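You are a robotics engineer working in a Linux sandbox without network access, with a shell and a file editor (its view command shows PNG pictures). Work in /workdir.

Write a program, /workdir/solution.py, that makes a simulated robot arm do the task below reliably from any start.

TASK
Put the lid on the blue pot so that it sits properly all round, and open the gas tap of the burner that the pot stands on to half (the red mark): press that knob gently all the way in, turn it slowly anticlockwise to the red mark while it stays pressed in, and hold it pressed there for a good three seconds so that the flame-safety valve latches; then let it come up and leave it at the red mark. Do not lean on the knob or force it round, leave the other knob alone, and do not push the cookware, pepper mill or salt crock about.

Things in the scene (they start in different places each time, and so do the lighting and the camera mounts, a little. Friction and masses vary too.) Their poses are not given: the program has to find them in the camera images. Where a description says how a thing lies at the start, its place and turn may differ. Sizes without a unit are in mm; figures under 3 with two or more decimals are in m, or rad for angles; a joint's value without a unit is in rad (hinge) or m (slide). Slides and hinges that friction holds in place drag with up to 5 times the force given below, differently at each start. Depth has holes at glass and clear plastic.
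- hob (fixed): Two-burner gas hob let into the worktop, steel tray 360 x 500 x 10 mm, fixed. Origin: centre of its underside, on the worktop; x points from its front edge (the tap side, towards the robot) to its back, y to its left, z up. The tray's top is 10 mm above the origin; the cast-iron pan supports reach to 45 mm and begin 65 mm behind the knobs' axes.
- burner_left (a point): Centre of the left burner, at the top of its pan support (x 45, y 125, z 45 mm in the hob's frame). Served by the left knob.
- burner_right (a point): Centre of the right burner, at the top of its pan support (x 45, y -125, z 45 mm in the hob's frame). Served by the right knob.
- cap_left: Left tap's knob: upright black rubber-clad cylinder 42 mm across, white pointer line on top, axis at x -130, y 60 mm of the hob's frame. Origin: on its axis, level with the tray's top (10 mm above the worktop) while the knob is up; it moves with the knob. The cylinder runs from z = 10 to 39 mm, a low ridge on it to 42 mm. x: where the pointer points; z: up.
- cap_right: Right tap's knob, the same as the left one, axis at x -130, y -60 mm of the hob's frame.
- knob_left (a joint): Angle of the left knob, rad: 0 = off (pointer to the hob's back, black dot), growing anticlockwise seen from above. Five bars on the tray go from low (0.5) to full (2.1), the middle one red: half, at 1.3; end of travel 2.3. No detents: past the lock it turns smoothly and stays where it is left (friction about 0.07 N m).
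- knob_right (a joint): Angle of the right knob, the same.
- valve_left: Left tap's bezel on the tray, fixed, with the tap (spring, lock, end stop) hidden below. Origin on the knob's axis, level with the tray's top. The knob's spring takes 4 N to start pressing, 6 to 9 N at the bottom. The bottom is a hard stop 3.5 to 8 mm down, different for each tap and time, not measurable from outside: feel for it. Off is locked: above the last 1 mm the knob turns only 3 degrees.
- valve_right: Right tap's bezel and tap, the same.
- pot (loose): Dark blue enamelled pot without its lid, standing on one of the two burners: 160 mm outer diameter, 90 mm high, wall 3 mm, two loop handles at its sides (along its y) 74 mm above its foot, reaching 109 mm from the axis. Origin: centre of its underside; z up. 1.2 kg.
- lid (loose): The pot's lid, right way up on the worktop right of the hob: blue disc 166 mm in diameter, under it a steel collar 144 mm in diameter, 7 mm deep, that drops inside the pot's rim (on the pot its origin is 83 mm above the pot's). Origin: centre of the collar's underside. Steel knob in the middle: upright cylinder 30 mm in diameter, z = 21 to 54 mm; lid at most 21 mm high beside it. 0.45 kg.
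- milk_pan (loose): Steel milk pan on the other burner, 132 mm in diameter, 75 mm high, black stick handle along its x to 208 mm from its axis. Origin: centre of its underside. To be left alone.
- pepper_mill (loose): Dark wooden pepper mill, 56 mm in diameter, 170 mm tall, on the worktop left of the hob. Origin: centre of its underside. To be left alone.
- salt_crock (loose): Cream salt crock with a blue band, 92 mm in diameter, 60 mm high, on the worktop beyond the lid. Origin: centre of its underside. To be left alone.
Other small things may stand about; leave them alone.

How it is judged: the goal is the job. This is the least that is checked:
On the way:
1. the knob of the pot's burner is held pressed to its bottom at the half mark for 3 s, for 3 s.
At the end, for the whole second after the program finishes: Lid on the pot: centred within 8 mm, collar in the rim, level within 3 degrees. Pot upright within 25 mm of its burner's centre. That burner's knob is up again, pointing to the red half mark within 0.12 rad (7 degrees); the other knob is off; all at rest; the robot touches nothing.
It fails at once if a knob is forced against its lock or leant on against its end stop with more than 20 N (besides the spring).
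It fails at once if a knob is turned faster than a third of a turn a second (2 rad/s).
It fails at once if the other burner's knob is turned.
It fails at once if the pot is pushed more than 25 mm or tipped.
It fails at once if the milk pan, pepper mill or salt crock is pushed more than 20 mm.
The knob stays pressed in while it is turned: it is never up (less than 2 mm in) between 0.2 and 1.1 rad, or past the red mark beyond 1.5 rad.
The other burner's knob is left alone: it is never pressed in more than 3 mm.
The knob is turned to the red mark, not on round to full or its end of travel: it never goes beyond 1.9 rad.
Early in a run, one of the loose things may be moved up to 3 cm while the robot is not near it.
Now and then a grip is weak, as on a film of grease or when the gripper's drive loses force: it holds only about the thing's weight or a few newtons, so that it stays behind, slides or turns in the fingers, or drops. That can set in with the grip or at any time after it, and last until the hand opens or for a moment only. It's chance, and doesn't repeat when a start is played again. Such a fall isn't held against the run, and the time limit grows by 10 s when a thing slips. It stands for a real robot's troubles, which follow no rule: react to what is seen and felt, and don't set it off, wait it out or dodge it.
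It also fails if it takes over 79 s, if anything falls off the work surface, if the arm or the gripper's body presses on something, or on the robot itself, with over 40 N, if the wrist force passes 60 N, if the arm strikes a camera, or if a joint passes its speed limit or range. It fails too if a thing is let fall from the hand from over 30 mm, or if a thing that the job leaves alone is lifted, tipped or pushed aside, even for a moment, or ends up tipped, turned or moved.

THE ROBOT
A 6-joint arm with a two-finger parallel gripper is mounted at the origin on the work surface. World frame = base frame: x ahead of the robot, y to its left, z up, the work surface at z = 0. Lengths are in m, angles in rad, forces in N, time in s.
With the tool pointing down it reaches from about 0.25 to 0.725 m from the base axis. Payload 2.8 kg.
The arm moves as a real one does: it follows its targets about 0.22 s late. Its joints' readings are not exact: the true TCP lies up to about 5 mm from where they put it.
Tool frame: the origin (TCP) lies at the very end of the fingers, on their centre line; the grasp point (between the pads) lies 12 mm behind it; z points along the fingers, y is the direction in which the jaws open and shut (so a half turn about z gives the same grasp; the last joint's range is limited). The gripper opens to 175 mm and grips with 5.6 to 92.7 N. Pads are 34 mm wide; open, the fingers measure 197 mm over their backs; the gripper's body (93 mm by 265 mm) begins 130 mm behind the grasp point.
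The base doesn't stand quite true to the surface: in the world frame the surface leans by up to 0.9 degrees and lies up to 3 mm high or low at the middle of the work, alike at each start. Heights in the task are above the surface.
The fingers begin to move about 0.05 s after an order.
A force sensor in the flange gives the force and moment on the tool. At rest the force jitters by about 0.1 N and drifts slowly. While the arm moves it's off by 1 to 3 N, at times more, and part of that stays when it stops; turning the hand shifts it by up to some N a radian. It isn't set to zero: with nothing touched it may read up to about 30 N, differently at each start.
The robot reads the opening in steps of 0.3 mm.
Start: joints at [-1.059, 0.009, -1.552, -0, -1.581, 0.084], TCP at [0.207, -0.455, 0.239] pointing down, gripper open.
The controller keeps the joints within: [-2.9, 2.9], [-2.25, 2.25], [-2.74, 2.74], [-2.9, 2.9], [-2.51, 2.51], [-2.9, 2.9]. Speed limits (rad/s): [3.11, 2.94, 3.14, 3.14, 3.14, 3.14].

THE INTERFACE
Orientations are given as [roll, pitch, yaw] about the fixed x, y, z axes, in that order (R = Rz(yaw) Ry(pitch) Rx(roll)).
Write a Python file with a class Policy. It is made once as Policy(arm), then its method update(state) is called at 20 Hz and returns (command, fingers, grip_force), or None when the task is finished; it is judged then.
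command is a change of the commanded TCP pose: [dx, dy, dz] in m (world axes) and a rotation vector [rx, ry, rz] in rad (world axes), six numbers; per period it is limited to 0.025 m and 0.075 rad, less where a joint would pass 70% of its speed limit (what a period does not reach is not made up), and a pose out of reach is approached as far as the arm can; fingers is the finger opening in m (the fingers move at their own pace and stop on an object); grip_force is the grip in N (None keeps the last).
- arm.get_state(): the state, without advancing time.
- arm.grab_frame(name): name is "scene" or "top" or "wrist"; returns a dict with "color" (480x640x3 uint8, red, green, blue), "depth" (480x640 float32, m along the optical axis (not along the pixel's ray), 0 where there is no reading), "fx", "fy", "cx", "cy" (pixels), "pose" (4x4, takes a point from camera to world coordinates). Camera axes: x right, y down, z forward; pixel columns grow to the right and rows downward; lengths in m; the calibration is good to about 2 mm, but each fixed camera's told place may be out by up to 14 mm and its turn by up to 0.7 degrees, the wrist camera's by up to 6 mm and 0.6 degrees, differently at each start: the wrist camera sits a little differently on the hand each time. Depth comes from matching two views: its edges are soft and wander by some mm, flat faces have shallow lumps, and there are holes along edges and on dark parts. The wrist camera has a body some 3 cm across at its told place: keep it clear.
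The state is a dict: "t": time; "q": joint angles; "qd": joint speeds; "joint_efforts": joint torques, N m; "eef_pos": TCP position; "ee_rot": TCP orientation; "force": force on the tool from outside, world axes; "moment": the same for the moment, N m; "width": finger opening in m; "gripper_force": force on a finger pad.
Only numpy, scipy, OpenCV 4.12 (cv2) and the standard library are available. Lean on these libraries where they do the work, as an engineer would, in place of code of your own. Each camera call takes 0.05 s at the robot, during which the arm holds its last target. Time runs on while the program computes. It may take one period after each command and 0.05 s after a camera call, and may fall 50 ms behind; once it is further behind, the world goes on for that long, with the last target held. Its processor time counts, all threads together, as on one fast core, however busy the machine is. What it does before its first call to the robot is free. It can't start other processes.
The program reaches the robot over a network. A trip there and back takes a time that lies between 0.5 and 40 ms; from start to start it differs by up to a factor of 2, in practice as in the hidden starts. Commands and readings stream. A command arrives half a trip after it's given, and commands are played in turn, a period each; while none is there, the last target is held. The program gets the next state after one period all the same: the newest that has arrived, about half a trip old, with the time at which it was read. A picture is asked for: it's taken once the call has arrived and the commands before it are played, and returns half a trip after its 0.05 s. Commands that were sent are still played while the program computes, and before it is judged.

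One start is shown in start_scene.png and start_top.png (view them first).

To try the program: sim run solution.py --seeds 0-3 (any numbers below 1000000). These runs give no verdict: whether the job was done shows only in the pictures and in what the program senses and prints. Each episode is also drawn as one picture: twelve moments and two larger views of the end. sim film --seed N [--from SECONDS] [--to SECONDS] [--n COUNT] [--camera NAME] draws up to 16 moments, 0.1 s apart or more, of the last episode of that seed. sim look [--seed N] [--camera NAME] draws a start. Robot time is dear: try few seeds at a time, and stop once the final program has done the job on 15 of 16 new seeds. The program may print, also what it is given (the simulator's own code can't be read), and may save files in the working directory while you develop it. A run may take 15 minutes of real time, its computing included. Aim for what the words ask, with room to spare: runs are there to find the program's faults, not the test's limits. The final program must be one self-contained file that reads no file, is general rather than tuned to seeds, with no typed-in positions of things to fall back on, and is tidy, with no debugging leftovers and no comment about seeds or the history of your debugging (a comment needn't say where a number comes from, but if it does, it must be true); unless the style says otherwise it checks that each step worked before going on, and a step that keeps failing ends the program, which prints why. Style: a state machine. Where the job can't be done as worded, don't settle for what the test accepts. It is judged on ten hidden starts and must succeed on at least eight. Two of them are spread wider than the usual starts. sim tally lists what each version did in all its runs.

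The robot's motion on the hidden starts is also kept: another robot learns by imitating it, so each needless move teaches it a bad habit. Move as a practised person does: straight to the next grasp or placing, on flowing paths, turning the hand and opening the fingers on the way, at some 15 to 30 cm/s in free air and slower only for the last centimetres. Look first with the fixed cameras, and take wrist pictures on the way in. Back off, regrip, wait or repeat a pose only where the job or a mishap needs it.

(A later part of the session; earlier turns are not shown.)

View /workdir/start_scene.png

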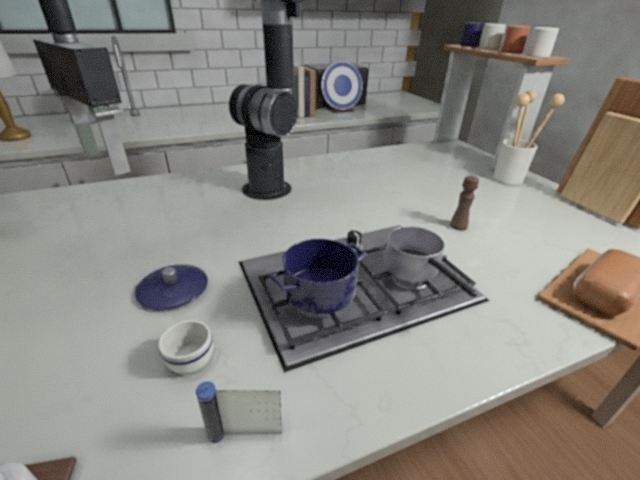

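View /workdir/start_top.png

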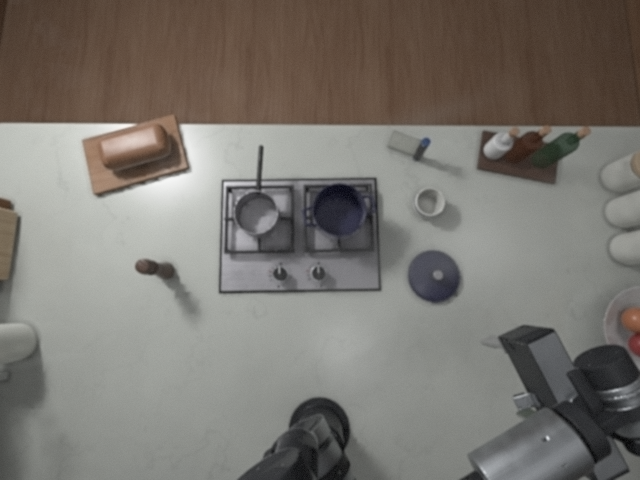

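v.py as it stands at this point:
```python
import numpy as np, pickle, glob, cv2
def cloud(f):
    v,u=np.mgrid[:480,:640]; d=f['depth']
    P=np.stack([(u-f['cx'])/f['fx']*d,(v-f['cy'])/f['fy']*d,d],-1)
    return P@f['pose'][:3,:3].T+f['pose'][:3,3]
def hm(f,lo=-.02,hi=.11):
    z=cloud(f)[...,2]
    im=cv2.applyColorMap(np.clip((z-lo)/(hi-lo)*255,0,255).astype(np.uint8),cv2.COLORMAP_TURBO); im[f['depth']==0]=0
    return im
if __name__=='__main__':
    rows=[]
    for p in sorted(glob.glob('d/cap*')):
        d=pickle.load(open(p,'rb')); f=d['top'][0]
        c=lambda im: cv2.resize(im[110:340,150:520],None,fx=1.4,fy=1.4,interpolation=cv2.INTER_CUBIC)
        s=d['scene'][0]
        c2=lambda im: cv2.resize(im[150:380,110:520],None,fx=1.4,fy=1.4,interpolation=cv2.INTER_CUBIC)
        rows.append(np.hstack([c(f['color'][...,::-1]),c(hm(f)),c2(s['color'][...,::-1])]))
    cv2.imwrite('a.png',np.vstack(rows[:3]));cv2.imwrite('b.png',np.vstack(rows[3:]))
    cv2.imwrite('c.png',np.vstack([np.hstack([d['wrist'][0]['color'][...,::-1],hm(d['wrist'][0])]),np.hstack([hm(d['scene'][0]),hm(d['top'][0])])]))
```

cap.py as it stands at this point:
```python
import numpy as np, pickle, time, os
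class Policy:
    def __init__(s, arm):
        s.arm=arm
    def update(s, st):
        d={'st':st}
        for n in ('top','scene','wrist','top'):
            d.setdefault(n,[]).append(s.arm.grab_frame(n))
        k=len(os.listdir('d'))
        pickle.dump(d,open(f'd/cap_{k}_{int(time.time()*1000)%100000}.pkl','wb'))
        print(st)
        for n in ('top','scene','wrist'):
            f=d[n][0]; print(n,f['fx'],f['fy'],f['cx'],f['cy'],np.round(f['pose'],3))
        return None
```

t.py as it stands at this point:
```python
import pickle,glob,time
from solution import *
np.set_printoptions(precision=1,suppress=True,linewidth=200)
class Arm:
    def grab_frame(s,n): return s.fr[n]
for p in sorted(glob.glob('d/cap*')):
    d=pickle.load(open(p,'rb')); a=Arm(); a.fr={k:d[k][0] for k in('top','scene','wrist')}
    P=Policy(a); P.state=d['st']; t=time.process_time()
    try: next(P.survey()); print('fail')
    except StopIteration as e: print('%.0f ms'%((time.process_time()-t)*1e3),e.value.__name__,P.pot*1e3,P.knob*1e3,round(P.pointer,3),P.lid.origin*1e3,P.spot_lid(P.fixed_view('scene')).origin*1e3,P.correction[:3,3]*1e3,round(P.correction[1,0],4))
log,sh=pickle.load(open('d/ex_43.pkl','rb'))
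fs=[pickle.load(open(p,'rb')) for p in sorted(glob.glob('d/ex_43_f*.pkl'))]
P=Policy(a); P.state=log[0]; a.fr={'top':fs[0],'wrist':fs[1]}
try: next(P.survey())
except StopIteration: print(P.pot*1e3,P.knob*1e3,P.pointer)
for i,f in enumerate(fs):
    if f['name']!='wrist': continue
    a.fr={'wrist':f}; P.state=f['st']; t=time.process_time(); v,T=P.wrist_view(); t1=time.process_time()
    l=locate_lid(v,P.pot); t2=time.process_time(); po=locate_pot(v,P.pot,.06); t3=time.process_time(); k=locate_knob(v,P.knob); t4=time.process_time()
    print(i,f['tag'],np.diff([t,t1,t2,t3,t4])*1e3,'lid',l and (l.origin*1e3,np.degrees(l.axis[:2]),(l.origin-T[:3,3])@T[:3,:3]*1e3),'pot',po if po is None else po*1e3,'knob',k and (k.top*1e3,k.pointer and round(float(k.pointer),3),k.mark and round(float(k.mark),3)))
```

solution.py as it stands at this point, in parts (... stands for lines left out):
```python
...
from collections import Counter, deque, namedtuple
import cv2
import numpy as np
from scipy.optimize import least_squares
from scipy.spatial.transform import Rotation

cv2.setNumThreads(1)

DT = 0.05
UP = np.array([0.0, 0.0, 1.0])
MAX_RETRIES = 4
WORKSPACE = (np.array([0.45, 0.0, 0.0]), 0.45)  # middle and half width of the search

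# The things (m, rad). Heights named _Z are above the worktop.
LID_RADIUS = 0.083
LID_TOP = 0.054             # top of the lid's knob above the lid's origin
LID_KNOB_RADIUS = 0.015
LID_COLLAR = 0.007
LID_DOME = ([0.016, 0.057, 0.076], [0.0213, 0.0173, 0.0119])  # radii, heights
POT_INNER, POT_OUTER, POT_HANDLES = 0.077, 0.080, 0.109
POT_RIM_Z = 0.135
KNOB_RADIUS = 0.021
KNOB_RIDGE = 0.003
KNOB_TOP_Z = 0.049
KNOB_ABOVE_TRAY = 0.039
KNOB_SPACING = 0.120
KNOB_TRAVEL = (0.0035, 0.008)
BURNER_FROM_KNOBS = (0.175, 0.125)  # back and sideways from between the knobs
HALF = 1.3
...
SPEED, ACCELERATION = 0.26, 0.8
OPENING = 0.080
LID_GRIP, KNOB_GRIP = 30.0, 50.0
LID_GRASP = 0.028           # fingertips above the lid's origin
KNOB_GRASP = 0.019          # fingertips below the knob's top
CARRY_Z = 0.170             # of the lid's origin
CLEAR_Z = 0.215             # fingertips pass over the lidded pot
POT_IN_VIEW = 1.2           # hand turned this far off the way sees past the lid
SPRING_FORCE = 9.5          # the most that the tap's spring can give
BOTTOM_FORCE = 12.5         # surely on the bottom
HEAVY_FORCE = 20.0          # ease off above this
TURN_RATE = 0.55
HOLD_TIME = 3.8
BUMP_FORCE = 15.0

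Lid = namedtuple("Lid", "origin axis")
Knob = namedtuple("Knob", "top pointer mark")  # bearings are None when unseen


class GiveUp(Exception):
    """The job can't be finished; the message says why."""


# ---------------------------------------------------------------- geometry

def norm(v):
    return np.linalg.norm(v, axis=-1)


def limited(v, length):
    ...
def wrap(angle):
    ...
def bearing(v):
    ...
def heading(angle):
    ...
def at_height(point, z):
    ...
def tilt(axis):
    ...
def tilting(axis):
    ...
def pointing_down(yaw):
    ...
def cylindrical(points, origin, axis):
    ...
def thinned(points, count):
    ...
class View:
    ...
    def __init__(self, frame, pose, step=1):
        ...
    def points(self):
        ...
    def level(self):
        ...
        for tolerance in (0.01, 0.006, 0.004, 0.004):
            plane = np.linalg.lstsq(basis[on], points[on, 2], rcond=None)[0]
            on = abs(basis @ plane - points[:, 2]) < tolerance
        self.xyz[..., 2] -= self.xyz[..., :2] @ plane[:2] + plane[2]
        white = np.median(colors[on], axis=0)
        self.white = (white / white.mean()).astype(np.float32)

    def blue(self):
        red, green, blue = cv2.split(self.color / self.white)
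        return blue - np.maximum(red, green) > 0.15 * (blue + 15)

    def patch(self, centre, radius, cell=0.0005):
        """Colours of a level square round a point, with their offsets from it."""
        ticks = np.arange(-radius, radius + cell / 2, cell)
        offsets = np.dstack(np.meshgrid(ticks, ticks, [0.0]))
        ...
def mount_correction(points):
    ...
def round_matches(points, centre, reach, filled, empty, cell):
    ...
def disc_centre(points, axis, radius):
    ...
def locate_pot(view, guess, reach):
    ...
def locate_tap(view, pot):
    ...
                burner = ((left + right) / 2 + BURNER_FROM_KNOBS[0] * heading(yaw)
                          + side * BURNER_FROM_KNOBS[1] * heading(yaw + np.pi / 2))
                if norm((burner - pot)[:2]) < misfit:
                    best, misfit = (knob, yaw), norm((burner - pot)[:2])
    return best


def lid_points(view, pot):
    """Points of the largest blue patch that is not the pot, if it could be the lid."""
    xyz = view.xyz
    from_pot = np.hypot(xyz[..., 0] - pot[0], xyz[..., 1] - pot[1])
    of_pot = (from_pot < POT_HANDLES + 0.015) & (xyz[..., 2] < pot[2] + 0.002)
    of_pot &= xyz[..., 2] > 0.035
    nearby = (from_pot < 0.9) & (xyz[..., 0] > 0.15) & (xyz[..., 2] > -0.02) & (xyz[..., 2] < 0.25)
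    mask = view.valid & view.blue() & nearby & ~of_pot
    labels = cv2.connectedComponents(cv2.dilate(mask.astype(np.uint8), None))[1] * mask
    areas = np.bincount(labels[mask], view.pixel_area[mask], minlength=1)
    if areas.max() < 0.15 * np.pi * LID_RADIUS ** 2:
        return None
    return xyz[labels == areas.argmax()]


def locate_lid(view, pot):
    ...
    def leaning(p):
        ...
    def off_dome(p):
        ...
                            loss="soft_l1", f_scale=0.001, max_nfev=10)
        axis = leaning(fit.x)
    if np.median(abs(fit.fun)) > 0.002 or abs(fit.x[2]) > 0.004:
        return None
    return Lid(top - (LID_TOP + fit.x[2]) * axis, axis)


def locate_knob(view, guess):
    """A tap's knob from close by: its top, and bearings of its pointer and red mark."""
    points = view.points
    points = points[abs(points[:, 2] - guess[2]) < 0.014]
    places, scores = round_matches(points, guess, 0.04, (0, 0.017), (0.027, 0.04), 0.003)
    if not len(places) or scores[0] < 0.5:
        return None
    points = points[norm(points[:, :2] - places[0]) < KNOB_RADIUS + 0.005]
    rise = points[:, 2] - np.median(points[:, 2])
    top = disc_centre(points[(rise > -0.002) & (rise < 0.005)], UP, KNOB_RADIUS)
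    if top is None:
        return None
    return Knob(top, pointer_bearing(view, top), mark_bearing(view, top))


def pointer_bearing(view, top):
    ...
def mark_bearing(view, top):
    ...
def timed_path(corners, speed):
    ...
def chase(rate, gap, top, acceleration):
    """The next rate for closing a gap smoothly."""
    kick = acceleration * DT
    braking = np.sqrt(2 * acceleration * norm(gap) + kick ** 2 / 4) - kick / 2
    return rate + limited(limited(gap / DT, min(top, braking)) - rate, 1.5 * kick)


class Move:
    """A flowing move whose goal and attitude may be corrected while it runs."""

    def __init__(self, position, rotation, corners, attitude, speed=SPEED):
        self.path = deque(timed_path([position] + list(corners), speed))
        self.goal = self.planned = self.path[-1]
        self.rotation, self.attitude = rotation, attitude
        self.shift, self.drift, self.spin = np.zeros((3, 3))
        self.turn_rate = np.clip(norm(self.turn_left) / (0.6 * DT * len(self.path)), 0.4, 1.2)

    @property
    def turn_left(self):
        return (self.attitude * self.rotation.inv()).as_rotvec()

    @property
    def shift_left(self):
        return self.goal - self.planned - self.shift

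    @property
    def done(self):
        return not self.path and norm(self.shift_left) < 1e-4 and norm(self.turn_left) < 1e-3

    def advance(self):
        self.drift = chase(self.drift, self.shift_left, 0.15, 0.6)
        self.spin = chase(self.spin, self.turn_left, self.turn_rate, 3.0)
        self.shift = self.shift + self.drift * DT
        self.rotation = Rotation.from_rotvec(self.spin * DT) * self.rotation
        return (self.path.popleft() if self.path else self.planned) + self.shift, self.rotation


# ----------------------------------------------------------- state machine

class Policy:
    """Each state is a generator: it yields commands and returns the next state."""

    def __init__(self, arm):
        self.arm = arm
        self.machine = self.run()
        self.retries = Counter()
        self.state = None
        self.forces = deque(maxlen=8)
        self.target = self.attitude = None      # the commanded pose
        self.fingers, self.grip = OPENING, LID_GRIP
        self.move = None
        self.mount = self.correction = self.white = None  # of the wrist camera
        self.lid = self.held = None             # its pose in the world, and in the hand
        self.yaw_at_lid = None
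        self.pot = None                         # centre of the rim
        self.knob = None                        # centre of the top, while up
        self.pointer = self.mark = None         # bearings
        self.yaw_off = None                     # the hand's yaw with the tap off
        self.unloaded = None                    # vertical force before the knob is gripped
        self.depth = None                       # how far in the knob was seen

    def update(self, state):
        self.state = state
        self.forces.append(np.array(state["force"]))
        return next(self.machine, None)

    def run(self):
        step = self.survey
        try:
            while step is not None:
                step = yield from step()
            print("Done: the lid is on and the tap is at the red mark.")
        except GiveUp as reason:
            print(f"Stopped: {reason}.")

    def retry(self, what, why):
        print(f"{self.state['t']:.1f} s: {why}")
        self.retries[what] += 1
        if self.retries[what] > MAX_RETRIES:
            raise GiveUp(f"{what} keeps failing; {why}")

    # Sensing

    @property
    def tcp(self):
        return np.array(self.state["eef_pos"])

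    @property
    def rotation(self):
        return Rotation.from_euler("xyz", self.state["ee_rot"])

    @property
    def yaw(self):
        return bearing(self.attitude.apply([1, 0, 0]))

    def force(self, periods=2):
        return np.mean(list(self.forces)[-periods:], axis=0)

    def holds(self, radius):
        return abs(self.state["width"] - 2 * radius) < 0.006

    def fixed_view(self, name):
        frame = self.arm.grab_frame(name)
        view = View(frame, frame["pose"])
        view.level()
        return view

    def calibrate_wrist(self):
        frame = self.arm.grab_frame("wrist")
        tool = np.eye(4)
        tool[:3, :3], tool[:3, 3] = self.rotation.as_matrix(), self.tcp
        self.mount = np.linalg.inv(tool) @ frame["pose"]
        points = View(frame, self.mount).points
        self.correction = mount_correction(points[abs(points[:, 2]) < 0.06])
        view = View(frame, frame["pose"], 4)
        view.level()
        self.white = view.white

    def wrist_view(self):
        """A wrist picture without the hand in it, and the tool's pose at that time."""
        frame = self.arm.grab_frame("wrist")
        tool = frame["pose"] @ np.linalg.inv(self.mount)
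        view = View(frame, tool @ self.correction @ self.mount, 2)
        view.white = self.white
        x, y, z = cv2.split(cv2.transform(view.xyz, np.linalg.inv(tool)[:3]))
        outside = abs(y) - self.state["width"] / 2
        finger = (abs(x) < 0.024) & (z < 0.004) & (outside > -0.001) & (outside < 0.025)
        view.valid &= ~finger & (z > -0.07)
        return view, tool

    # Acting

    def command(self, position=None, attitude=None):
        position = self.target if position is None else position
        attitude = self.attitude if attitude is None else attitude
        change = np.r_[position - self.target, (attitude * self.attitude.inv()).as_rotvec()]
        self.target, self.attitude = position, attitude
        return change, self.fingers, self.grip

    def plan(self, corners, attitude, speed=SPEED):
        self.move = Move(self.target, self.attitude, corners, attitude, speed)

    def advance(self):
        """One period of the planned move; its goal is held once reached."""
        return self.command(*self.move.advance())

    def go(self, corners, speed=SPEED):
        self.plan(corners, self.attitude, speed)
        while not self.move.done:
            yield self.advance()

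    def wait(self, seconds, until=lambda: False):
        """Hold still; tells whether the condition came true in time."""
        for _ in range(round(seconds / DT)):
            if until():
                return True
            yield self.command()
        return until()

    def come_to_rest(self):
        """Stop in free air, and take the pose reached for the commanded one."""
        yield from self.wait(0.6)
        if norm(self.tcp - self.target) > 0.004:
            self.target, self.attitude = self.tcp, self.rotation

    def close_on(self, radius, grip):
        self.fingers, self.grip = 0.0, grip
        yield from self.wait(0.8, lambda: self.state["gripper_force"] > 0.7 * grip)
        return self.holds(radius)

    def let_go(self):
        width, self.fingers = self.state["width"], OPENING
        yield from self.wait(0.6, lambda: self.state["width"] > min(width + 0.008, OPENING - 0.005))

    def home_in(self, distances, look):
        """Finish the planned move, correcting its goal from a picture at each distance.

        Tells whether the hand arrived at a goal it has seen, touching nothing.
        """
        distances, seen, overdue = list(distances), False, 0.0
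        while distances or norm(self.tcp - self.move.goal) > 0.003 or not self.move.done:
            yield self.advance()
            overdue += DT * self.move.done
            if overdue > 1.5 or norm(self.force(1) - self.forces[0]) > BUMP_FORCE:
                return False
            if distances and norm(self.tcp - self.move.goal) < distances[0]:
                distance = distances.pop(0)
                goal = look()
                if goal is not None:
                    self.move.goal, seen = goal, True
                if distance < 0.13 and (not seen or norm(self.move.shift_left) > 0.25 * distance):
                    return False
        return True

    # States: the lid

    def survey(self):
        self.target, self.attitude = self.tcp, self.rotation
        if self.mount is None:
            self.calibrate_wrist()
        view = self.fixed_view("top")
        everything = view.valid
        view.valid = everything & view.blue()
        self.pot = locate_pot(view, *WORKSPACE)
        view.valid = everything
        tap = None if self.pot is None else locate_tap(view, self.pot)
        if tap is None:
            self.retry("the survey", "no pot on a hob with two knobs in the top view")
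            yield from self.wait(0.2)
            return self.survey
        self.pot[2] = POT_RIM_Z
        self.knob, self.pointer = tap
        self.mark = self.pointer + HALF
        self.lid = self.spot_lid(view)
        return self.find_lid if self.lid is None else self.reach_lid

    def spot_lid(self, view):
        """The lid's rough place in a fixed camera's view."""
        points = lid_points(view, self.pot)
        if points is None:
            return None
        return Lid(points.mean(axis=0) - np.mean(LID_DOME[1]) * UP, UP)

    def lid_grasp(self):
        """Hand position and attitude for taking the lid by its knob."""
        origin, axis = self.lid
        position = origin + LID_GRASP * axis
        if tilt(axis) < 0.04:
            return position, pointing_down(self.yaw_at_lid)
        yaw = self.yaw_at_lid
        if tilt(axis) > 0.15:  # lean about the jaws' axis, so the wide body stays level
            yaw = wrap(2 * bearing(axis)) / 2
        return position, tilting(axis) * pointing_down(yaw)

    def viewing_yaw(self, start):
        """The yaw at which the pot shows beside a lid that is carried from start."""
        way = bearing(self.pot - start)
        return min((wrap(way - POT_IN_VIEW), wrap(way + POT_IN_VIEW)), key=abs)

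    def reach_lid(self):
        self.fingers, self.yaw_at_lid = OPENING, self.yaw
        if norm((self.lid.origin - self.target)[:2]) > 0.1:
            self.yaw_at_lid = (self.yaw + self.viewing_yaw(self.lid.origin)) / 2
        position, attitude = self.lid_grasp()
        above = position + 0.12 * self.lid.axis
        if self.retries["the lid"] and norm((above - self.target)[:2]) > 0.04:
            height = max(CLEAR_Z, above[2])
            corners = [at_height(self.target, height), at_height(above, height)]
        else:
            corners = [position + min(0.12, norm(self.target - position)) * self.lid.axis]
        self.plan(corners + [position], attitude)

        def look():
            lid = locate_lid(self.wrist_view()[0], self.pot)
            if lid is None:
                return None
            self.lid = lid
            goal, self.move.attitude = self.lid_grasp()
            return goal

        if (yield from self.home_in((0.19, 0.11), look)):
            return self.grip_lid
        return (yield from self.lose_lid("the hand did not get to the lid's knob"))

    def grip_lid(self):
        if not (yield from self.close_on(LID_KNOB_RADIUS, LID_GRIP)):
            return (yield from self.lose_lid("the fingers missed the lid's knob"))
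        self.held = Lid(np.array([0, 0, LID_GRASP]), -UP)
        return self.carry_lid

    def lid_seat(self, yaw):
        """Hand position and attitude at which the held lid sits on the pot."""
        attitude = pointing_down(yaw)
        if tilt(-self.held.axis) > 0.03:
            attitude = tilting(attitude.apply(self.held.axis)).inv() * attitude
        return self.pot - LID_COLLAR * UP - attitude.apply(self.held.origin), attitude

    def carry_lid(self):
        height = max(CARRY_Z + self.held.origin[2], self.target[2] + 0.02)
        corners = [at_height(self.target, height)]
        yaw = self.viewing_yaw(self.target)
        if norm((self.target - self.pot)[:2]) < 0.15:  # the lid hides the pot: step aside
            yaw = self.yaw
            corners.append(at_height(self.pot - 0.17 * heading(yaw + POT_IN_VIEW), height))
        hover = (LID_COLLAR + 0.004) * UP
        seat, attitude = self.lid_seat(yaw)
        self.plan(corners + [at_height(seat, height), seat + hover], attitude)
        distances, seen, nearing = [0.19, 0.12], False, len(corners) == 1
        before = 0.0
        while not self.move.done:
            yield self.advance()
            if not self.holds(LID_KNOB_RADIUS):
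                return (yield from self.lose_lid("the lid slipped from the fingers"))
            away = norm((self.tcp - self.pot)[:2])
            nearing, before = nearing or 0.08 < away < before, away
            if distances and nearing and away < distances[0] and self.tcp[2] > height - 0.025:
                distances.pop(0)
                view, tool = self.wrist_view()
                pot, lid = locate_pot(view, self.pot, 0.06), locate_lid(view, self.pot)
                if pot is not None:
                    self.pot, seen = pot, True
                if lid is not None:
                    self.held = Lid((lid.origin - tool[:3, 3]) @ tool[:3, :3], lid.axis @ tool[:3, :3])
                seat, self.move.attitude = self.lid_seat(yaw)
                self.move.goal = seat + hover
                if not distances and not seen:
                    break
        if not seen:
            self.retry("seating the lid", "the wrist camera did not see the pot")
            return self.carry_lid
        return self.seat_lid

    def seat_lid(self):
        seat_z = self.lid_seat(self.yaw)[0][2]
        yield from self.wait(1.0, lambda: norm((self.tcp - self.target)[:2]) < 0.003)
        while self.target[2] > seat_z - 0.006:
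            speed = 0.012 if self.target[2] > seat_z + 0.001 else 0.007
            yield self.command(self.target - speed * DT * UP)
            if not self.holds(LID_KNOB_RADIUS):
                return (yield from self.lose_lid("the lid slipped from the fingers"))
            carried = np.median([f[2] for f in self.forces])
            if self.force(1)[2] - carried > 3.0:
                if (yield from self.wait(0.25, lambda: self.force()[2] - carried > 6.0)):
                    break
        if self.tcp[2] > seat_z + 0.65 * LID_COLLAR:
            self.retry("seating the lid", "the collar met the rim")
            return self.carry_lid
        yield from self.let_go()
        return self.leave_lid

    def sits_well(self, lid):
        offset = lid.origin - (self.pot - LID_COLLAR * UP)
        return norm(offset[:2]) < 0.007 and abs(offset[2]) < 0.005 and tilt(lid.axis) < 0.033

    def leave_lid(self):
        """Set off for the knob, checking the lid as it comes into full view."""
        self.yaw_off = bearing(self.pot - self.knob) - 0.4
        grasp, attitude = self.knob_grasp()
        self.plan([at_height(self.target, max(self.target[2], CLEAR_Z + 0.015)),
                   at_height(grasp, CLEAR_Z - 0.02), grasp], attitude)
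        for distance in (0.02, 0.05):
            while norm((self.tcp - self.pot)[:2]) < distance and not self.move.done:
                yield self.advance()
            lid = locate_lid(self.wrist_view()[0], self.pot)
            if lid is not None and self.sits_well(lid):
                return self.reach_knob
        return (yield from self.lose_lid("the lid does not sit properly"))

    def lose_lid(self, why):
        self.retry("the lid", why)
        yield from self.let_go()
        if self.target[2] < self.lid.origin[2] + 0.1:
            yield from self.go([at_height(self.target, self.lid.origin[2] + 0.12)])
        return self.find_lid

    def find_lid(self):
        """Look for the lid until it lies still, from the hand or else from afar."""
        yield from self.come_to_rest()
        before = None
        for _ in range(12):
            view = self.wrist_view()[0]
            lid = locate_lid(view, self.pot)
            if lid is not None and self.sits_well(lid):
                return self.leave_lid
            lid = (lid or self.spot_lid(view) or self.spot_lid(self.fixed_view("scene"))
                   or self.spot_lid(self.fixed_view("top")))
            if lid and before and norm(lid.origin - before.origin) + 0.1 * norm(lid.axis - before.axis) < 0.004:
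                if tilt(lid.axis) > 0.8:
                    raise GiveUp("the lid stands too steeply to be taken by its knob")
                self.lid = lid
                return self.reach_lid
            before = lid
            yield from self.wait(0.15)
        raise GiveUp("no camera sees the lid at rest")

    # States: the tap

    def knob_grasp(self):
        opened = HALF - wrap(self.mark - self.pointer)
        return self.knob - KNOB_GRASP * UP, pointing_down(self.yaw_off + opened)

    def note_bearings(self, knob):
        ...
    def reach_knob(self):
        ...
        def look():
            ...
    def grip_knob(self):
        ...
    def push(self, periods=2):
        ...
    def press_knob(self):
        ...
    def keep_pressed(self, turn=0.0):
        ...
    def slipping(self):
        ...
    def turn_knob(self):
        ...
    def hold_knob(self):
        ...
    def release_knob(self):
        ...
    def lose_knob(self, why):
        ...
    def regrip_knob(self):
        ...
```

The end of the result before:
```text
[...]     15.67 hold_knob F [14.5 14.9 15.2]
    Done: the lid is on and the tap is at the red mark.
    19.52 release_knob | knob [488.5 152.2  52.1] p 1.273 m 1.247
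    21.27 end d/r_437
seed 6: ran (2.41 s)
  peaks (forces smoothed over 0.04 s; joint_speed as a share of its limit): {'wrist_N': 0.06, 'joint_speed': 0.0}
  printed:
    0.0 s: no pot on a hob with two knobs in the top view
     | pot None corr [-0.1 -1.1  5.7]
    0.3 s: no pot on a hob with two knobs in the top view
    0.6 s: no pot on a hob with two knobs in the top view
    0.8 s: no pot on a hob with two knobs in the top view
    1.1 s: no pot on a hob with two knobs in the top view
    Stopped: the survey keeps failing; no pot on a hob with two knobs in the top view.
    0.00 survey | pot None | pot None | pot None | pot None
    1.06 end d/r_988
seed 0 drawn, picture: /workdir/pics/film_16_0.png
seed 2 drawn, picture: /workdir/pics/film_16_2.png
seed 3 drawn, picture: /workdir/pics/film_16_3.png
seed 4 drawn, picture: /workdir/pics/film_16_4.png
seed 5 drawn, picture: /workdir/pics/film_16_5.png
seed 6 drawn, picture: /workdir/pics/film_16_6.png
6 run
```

```bash
cd /workdir; cat > t2.py <<'E'
import pickle,sys
from solution import *
from v import hm
f=pickle.load(open(sys.argv[1],'rb')); v=View(f,f['pose']); v.level()
c=lambda im: cv2.resize(im[110:340,150:520],None,fx=2,fy=2,interpolation=cv2.INTER_NEAREST)
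m=np.dstack([v.blue()*255,v.valid*120,(v.valid&(v.xyz[...,2]>.085))*255]).astype(np.uint8)
cv2.imwrite('a.png',np.vstack([np.hstack([c(f['color'][...,::-1]),c(hm(f,0,.15))]),np.hstack([c(m),c(m)*0])]))
E
python3 t2.py d/r_988_f01.pkl
```

View /workdir/a.png

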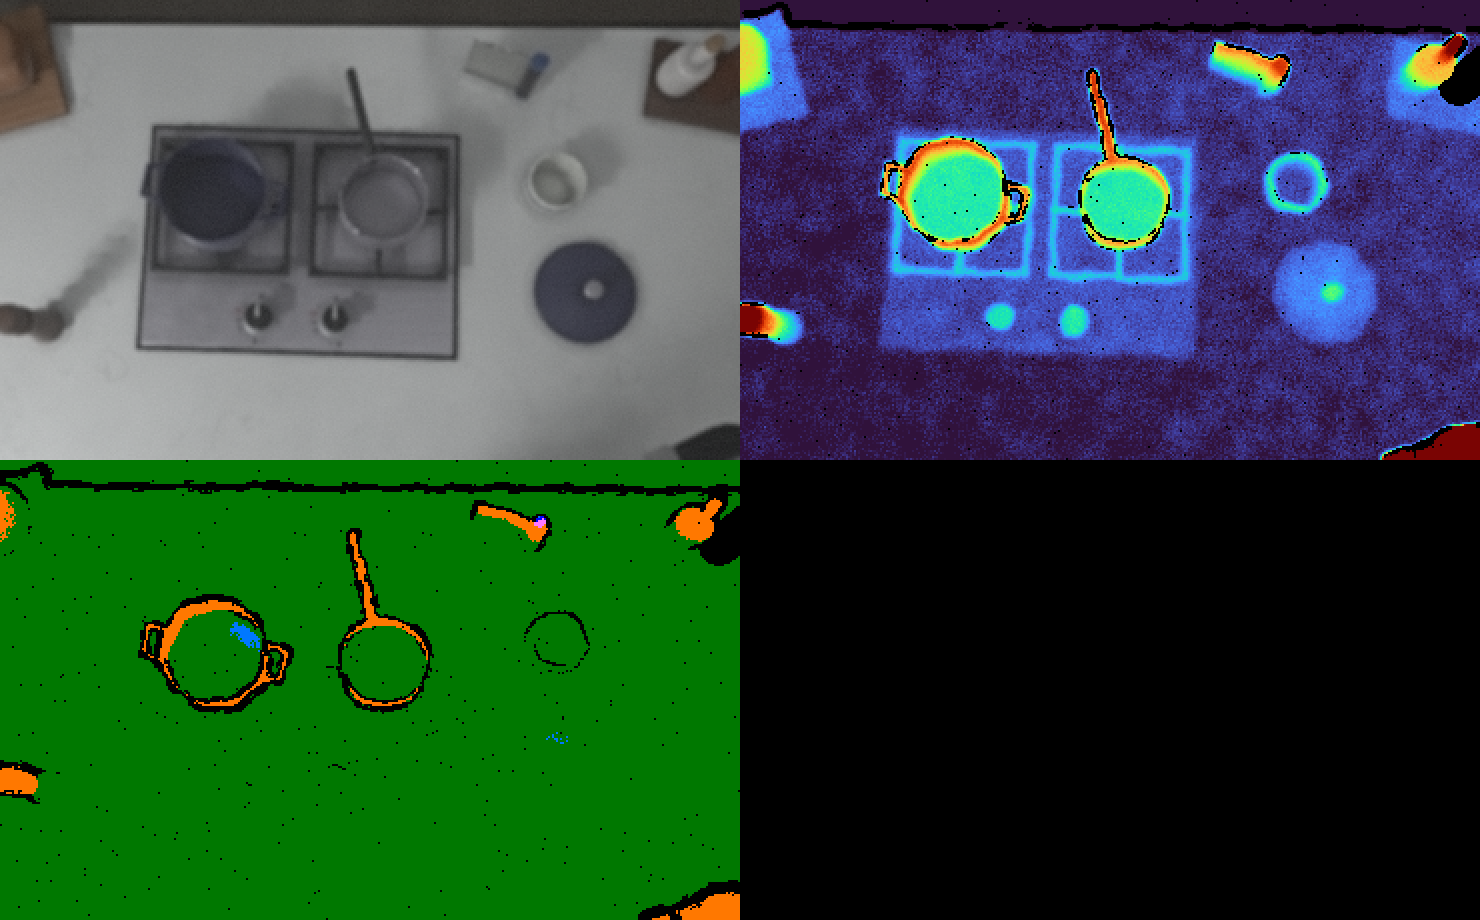

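```bash
cd /workdir; cat > cap.py <<'E'
import numpy as np, pickle
class Policy:
    def __init__(s, arm): s.arm=arm
    def update(s, st):
        d={'st':st}
        for n in ('top','scene','wrist'): d[n]=[s.arm.grab_frame(n)]
        pickle.dump(d,open('d/cap_n%d.pkl'%(abs(st['force'][0])*100),'wb'))
E
sim run cap.py --seeds 6-25 | tail -1; cat > t3.py <<'E'
import pickle,glob
from solution import *
ims=[]
for p in sorted(glob.glob('d/cap_n*')):
    d=pickle.load(open(p,'rb')); ims.append(d['top'][0]['color'][100:350,150:530,::-1])
cv2.imwrite('a.png',np.vstack([np.hstack(ims[i:i+4]) for i in range(0,20,4)]))
E
python3 t3.py
```

View /workdir/a.png

```text
20 run
```

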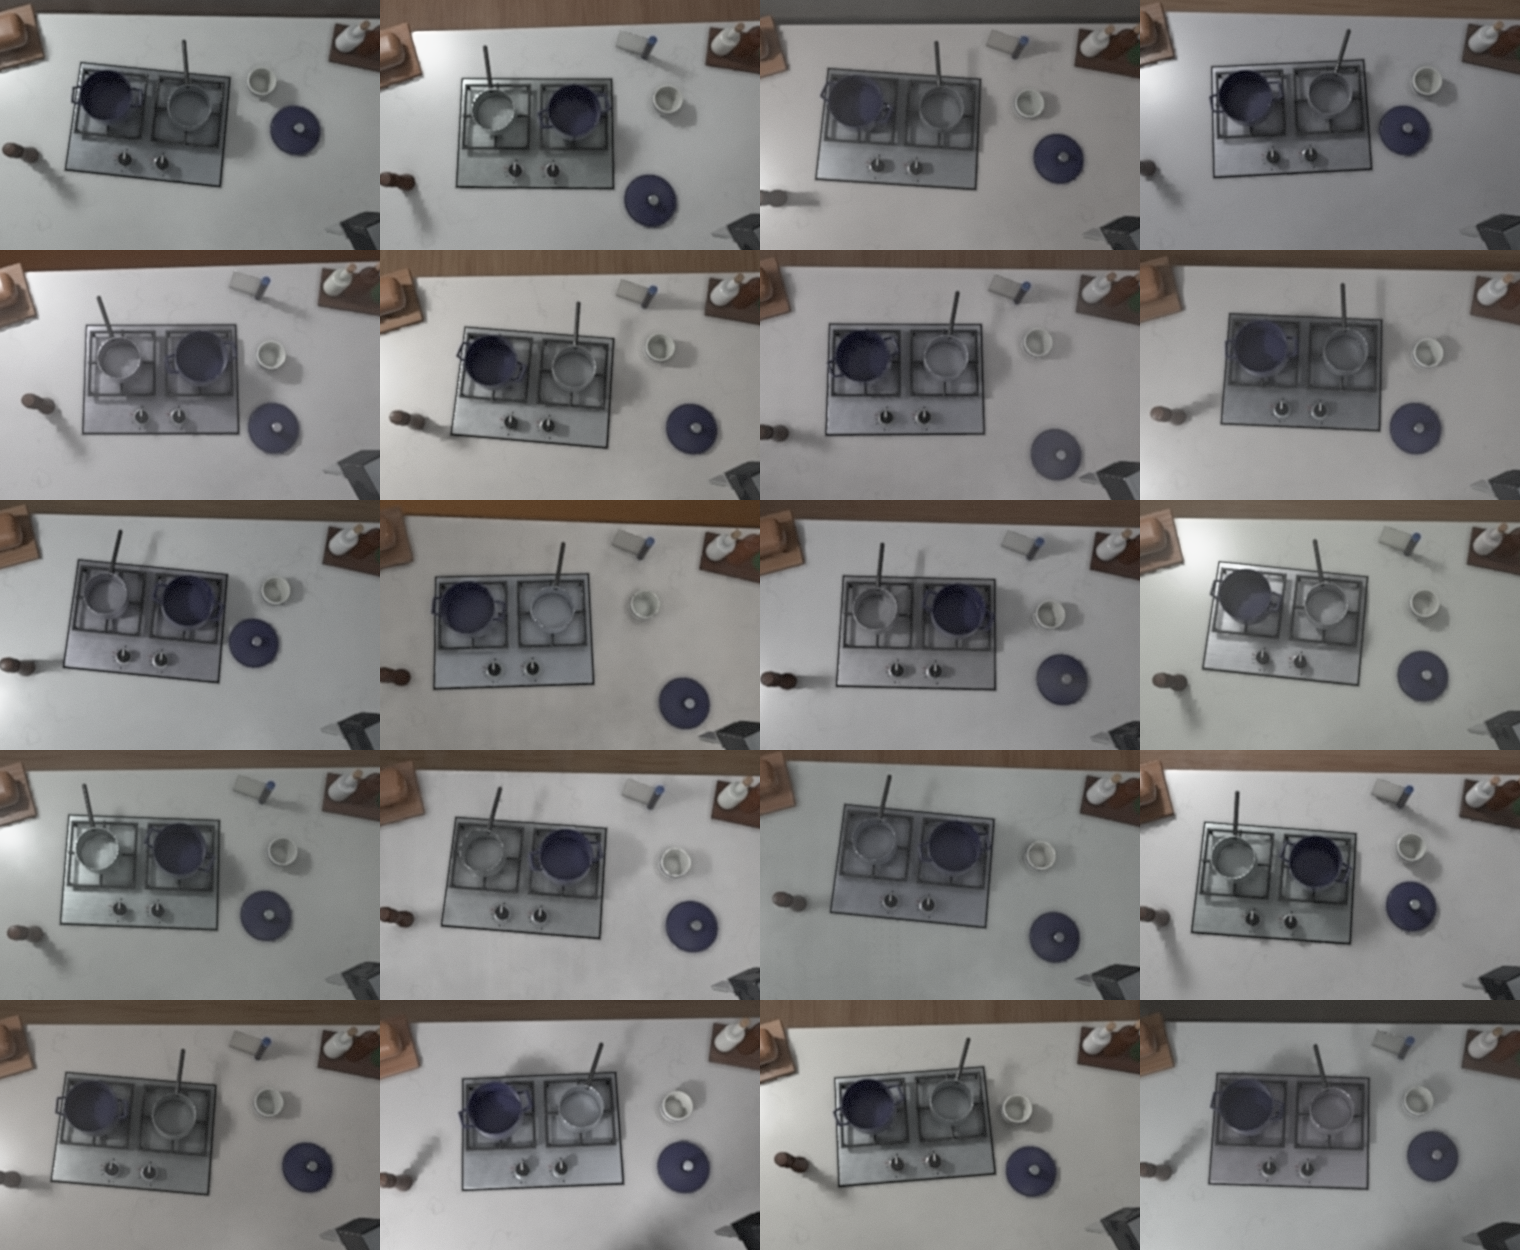

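```bash
cd /workdir; python3 - <<'E'
s=open('solution.py').read()
a=s.index("def lid_points(view, pot):"); b=s.index("def locate_knob(view, guess):")
s=s[:a]+'''def lid_on_worktop(view):
    """The rough place of a lid that lies flat: a low round dome with a knob on it."""
    points = view.points
    dome = points[abs(points[:, 2] - 0.019) < 0.006]
    knobs = points[abs(points[:, 2] - LID_TOP) < 0.02]
    places, scores = round_matches(dome, *WORKSPACE, (0.025, 0.055), (0.085, 0.11), 0.005)
    for place in places[scores > 0.5]:
        if np.sum(norm(knobs[:, :2] - place) < 0.025) > 10:
            return Lid(at_height(place, 0.0), UP)
    return None


def lid_by_color(view, pot):
    """The rough pose of a lid that lies anyhow: the bluest patch that is not the pot."""
    x, y, z = cv2.split(view.xyz)
    of_pot = (np.hypot(x - pot[0], y - pot[1]) < POT_HANDLES + 0.015) & (z < pot[2] + 0.002)
    within = np.maximum(abs(x - WORKSPACE[0][0]), abs(y - WORKSPACE[0][1])) < WORKSPACE[1]
    mask = view.valid & within & (z > -0.02) & (z < 0.25) & ~(of_pot & (z > 0.04))
    if not mask.any():
        return None
    blueness, part = view.blueness(), 0.2 * np.pi * LID_RADIUS ** 2
    strongest = np.sort(blueness[mask])[-int(part / view.pixel_area[mask].mean()):].min()
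    mask &= blueness > max(0.08, 0.65 * strongest)
    labels = cv2.connectedComponents(cv2.dilate(mask.astype(np.uint8), None))[1] * mask
    areas = np.bincount(labels[mask], view.pixel_area[mask], minlength=1)
    if areas.max() < 0.7 * part:
        return None
    dome = thinned(view.xyz[labels == areas.argmax()], 1000)
    middle = dome.mean(axis=0)
    axis = np.linalg.svd(dome - middle, full_matrices=False)[2][2]
    axis *= np.sign(axis[2])
    if np.percentile(norm(dome - middle), 90) > 1.2 * LID_RADIUS:
        return None
    return Lid(middle - np.mean(LID_DOME[1]) * axis, axis)


def locate_lid(view, guess):
    """The lid's pose from close by: its knob's top gives the place, its dome the tilt."""
    points, axis, turn = view.points, guess.axis, tilting(guess.axis).as_matrix()
    local = (points - guess.origin) @ turn
    places, scores = round_matches(local[abs(local[:, 2] - LID_TOP) < 0.02], np.zeros(2), 0.07,
                                   (0, 0.012), (0.022, 0.04), 0.003)
    if not len(places) or scores[0] < 0.4:
        return None
    top = guess.origin + turn @ at_height(places[0], LID_TOP)
    points = points[norm(points - top) < LID_RADIUS + 0.03]

    def leaning(p):
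        return np.r_[p[:2], 1] / norm(np.r_[p[:2], 1])

    def off_dome(p):
        r, h = cylindrical(dome, top, leaning(p))
        return h + LID_TOP + p[2] - np.interp(r, *LID_DOME)

    for _ in range(2):
        radius, height = cylindrical(points, top, axis)
        near = (radius < 1.4 * LID_KNOB_RADIUS) & (abs(height) < 0.022)
        dome = thinned(points[(radius > 0.024) & (radius < 0.072) & (height < -0.005)], 600)
        if near.sum() < 20 or len(dome) < 200:
            return None
        face = near & (abs(height - np.percentile(height[near], 70)) < 0.002)
        top = disc_centre(points[face], axis, LID_KNOB_RADIUS)
        if top is None:
            return None
        fit = least_squares(off_dome, np.r_[axis[:2] / axis[2], 0],
                            loss="soft_l1", f_scale=0.001, max_nfev=10)
        axis = leaning(fit.x)
    if np.median(abs(fit.fun)) > 0.0012 or abs(fit.x[2]) > 0.004:
        return None
    return Lid(top - (LID_TOP + fit.x[2]) * axis, axis)


'''+s[b:]
s=s.replace('''    def blue(self):
        red, green, blue = cv2.split(self.color / self.white)
        return blue - np.maximum(red, green) > 0.15 * (blue + 15)''','''    def blueness(self):
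        red, green, blue = cv2.split(self.color / self.white)
        return (blue - np.maximum(red, green)) / (blue + 15)''')
s=s.replace("WORKSPACE = (np.array([0.45, 0.0, 0.0]), 0.45)  # middle and half width of the search","WORKSPACE = (np.array([0.3, 0.0]), 0.7)  # middle and half width of the square searched")
s=s.replace('''        everything = view.valid
        view.valid = everything & view.blue()
        self.pot = locate_pot(view, *WORKSPACE)
        view.valid = everything
''','''        self.pot = locate_pot(view, *WORKSPACE)
''')
a=s.index("        self.lid = self.spot_lid(view)"); b=s.index("    def lid_grasp(self):")
s=s[:a]+'''        self.lid = lid_on_worktop(view)
        return self.find_lid if self.lid is None else self.reach_lid

'''+s[b:]
s=s.replace("lid = locate_lid(self.wrist_view()[0], self.pot)\n            if lid is None:","lid = locate_lid(self.wrist_view()[0], self.lid)\n            if lid is None:")
s=s.replace('''                pot, lid = locate_pot(view, self.pot, 0.06), locate_lid(view, self.pot)
''','''                pot = locate_pot(view, self.pot, 0.06)
                lid = locate_lid(view, self.held.moved(tool))
''')
s=s.replace("self.held = Lid((lid.origin - tool[:3, 3]) @ tool[:3, :3], lid.axis @ tool[:3, :3])","self.held = lid.moved(np.linalg.inv(tool))")
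s=s.replace('''Lid = namedtuple("Lid", "origin axis")
Knob = namedtuple("Knob", "top pointer mark")  # bearings are None when unseen

''','''Knob = namedtuple("Knob", "top pointer mark")  # bearings are None when unseen


class Lid(namedtuple("Lid", "origin axis")):
    def moved(self, pose):
        return Lid(pose[:3, :3] @ self.origin + pose[:3, 3], pose[:3, :3] @ self.axis)

''')
s=s.replace("lid = locate_lid(self.wrist_view()[0], self.pot)\n            if lid is not None and self.sits_well(lid):\n                return self.reach_knob","lid = locate_lid(self.wrist_view()[0], self.lid)\n            if lid is not None and self.sits_well(lid):\n                return self.reach_knob")
s=s.replace('''        yield from self.let_go()
        return self.leave_lid
''','''        self.lid = Lid(self.pot - LID_COLLAR * UP, UP)
        yield from self.let_go()
        return self.leave_lid
''')
a=s.index("    def find_lid(self):"); b=s.index("    # States: the tap")
s=s[:a]+'''    def sight_lid(self):
        """The lid's pose from the hand's camera, or else roughly from a fixed one."""
        view = self.wrist_view()[0]
        rough = lid_by_color(view, self.pot)
        for guess in (rough, self.lid):
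            lid = guess and locate_lid(view, guess)
            if lid:
                return lid, True
        for name in ("scene", "top"):
            view = self.fixed_view(name)
            lid = lid_by_color(view, self.pot) or lid_on_worktop(view)
            if lid:
                return lid, False
        return rough, False

    def find_lid(self):
        """Watch for the lid until it lies still."""
        yield from self.come_to_rest()
        before = None
        for _ in range(12):
            lid, exact = self.sight_lid()
            if lid and before and norm(lid.origin - before.origin) + 0.1 * norm(lid.axis - before.axis) < 0.005:
                if exact and tilt(lid.axis) > 0.8:
                    raise GiveUp("the lid stands too steeply to be taken by its knob")
                self.lid = lid
                return self.leave_lid if exact and self.sits_well(lid) else self.reach_lid
            before = lid
            yield from self.wait(0.15)
        raise GiveUp("no camera sees the lid at rest")

'''+s[b:]
open('solution.py','w').write(s)
E
cat > t.py <<'E'
import pickle,glob,time
import solution
from solution import *
np.set_printoptions(precision=1,suppress=True,linewidth=220)
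class Arm:
    def grab_frame(s,n): return s.fr[n]
rm=solution.round_matches; sc=[]
def rm2(*a):
    r=rm(*a); sc.append(r); return r
solution.round_matches=rm2
a=Arm()
for p in sorted(glob.glob('d/cap*')):
    d=pickle.load(open(p,'rb')); a.fr={k:d[k][0] for k in('top','scene','wrist')}
    P=Policy(a); P.state=d['st']; t=time.process_time(); sc.clear()
    try: next(P.survey()); print('fail',p,sc)
    except StopIteration as e:
        t=time.process_time()-t
        other=sc[0][1][norm(sc[0][0]-P.pot[:2])>.1][0]
        c=[lid_by_color(P.fixed_view(n),P.pot) for n in('scene','top')]
        print('%.0f ms'%(t*1e3),P.pot[:2]*1e3,P.knob[:2]*1e3,'%.2f'%P.pointer,P.lid and P.lid.origin[:2]*1e3,[l and round(norm(l.origin-P.lid.origin)*1e3) for l in c],'pot',np.array([sc[0][1][0],other])*100,'kn',sc[1][1][:4]*100,'lid',sc[2][1][:2]*100,P.correction[:3,3]*1e3)
E
python3 t.py
```

```text
125 ms [628.  -97.1] [448.  -29.1] -0.03 [ 435. -485.] [33, 10] pot [44.5 15.2] kn [100.  100.   56.9  53.6] lid [97.8 53.1] [-0.4  0.7  3.2]
102 ms [646.  -83.8] [482.    0.2] -0.10 [ 470. -400.] [12, 8] pot [46.9 18.3] kn [100. 100. 100. 100.] lid [98.4 60.6] [ 2.9 -0.8  2.9]
108 ms [632.2 -82.8] [464.2   1.2] -0.10 [ 570. -350.] [9, 7] pot [39.  15.7] kn [100. 100. 100. 100.] lid [98.5 54.2] [ 3.6 -0.4 -0.9]
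110 ms [646.8 -10.5] [466.8  41.5] 0.12 [ 480. -465.] [39, 7] pot [45.2 16.6] kn [100.  100.  100.   59.1] lid [94.3 50.1] [1.9 4.8 2.2]
90 ms [649.4 -66.5] [481.4  17.5] -0.10 [ 475. -325.] [30, 4] pot [42.4 15. ] kn [100. 100. 100. 100.] lid [98.4 57.3] [-1.8  0.5 -3.2]
89 ms [662.9 204.3] [486.9 148.3] 0.00 [ 480. -440.] [25, 11] pot [48.4 14.4] kn [100.  100.  100.   59.1] lid [98.2 57.8] [-5.4 -1.  -0.7]
85 ms [657.2 203.7] [477.2 155.7] -0.10 [ 585. -400.] [19, 7] pot [42.4 18.1] kn [100. 100. 100. 100.] lid [98.1 50.1] [ 2.9 -0.3  4.5]
80 ms [631.9 -81.7] [459.9 -13.7] -0.06 [ 365. -320.] [43, 5] pot [44.8 16. ] kn [100. 100. 100. 100.] lid [97.7 54.9] [2.9 1.4 3.6]
83 ms [678.1 200.4] [494.1 152.4] -0.10 [ 510. -435.] [16, 11] pot [42.4 17.1] kn [100. 100. 100. 100.] lid [96.3 52. ] [-2.4 -0.1  3.1]
87 ms [648.2 189. ] [476.2 117. ] 0.06 [ 580. -315.] [18, 6] pot [42.6 14.3] kn [100. 100. 100. 100.] lid [99.4 51.3] [ 1.5 -0.4  2.2]
94 ms [ 611.4 -108.3] [439.4 -40.3] -0.03 [ 395. -340.] [29, 5] pot [38.3 18.1] kn [100. 100. 100. 100.] lid [99. 99.] [1.8 4.7 1.6]
87 ms [622.  183.9] [438.  131.9] -0.07 [ 420. -450.] [31, 4] pot [43.6 16.4] kn [100.  100.   51.3  51.3] lid [99.  51.6] [ 3.7 -1.7 -0.9]
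82 ms [628.5 168.1] [452.5 108.1] 0.00 [ 340. -440.] [27, 7] pot [42.9 19.1] kn [95.6 93.3 60.  53.7] lid [97.9 54.5] [-0.7  0.6  4.3]
86 ms [649.5 166.7] [473.5 106.7] -0.03 [ 420. -320.] [47, 6] pot [46.4 16.7] kn [100. 100. 100. 100.] lid [100.   52.1] [-4.6  1.2  6.1]
92 ms [642.1 -70.7] [474.1  13.3] -0.14 [ 535. -295.] [23, 4] pot [38.8 17.1] kn [100.  100.   93.3  50.2] lid [98.5 56.6] [ 1.2 -0.3  5.8]
97 ms [631.4 215.9] [459.4 143.9] 0.03 [ 365. -465.] [41, 8] pot [46.7 17.6] kn [100. 100. 100. 100.] lid [96.8 53.4] [0.9 2.1 1.6]
93 ms [628.6 -56. ] [452.6   8. ] 0.00 [ 435. -400.] [37, 14] pot [37.7 15.7] kn [100. 100. 100. 100.] lid [99.  56.1] [-5.4  5.5 -0.3]
80 ms [667.  208.7] [487.  156.7] -0.11 [ 435. -355.] [17, 7] pot [49.8 13.7] kn [100.  100.  100.   63.5] lid [97.2 52.4] [-0.8  6.2  5.4]
84 ms [670.3 -27.3] [494.3  44.7] -0.03 [ 475. -305.] [14, 4] pot [46.2 14.9] kn [100.  100.  100.   95.6] lid [98.9 55.3] [-1.  -2.8  3.6]
90 ms [643.4 -37.8] [467.4  38.2] -0.04 [ 455. -445.] [19, 7] pot [49.5 15. ] kn [100. 100. 100. 100.] lid [97.9 58.3] [0.3 2.  2.6]
87 ms [656.1 -90.7] [488.1 -10.7] -0.10 [ 395. -430.] [29, 7] pot [38.8 16.2] kn [100. 100. 100. 100.] lid [98.4 52.2] [ 2.4  4.7 -1.4]
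87 ms [625.9 -23.2] [449.9  48.8] -0.10 [ 510. -340.] [22, 8] pot [38.9 14.8] kn [100.  100.  100.   57.1] lid [97.4 50.3] [-2.3  1.4  4.7]
82 ms [659.8 228.5] [475.8 176.5] -0.03 [ 495. -455.] [6, 8] pot [47.6 17.7] kn [100. 100. 100.  52.] lid [97.1 48.2] [0.2 3.7 1.1]
83 ms [628.3 157.2] [452.3  85.2] 0.06 [ 460. -420.] [22, 7] pot [51.  15.5] kn [100.  100.  100.   58.6] lid [98.5 54.9] [ 1.1 -0.3 -1.5]
83 ms [673.2 177.3] [497.2 101.3] 0.07 [ 465. -330.] [8, 3] pot [49.5 16.9] kn [100.  100.  100.   69.8] lid [99.  53.9] [-1.2 -2.1  3.1]
88 ms [646.6 168.4] [466.6 100.4] 0.00 [ 520. -420.] [28, 11] pot [47.1 16.5] kn [100.  100.  100.   55.5] lid [97.1 56.6] [-0.2 -1.1  5.6]
```

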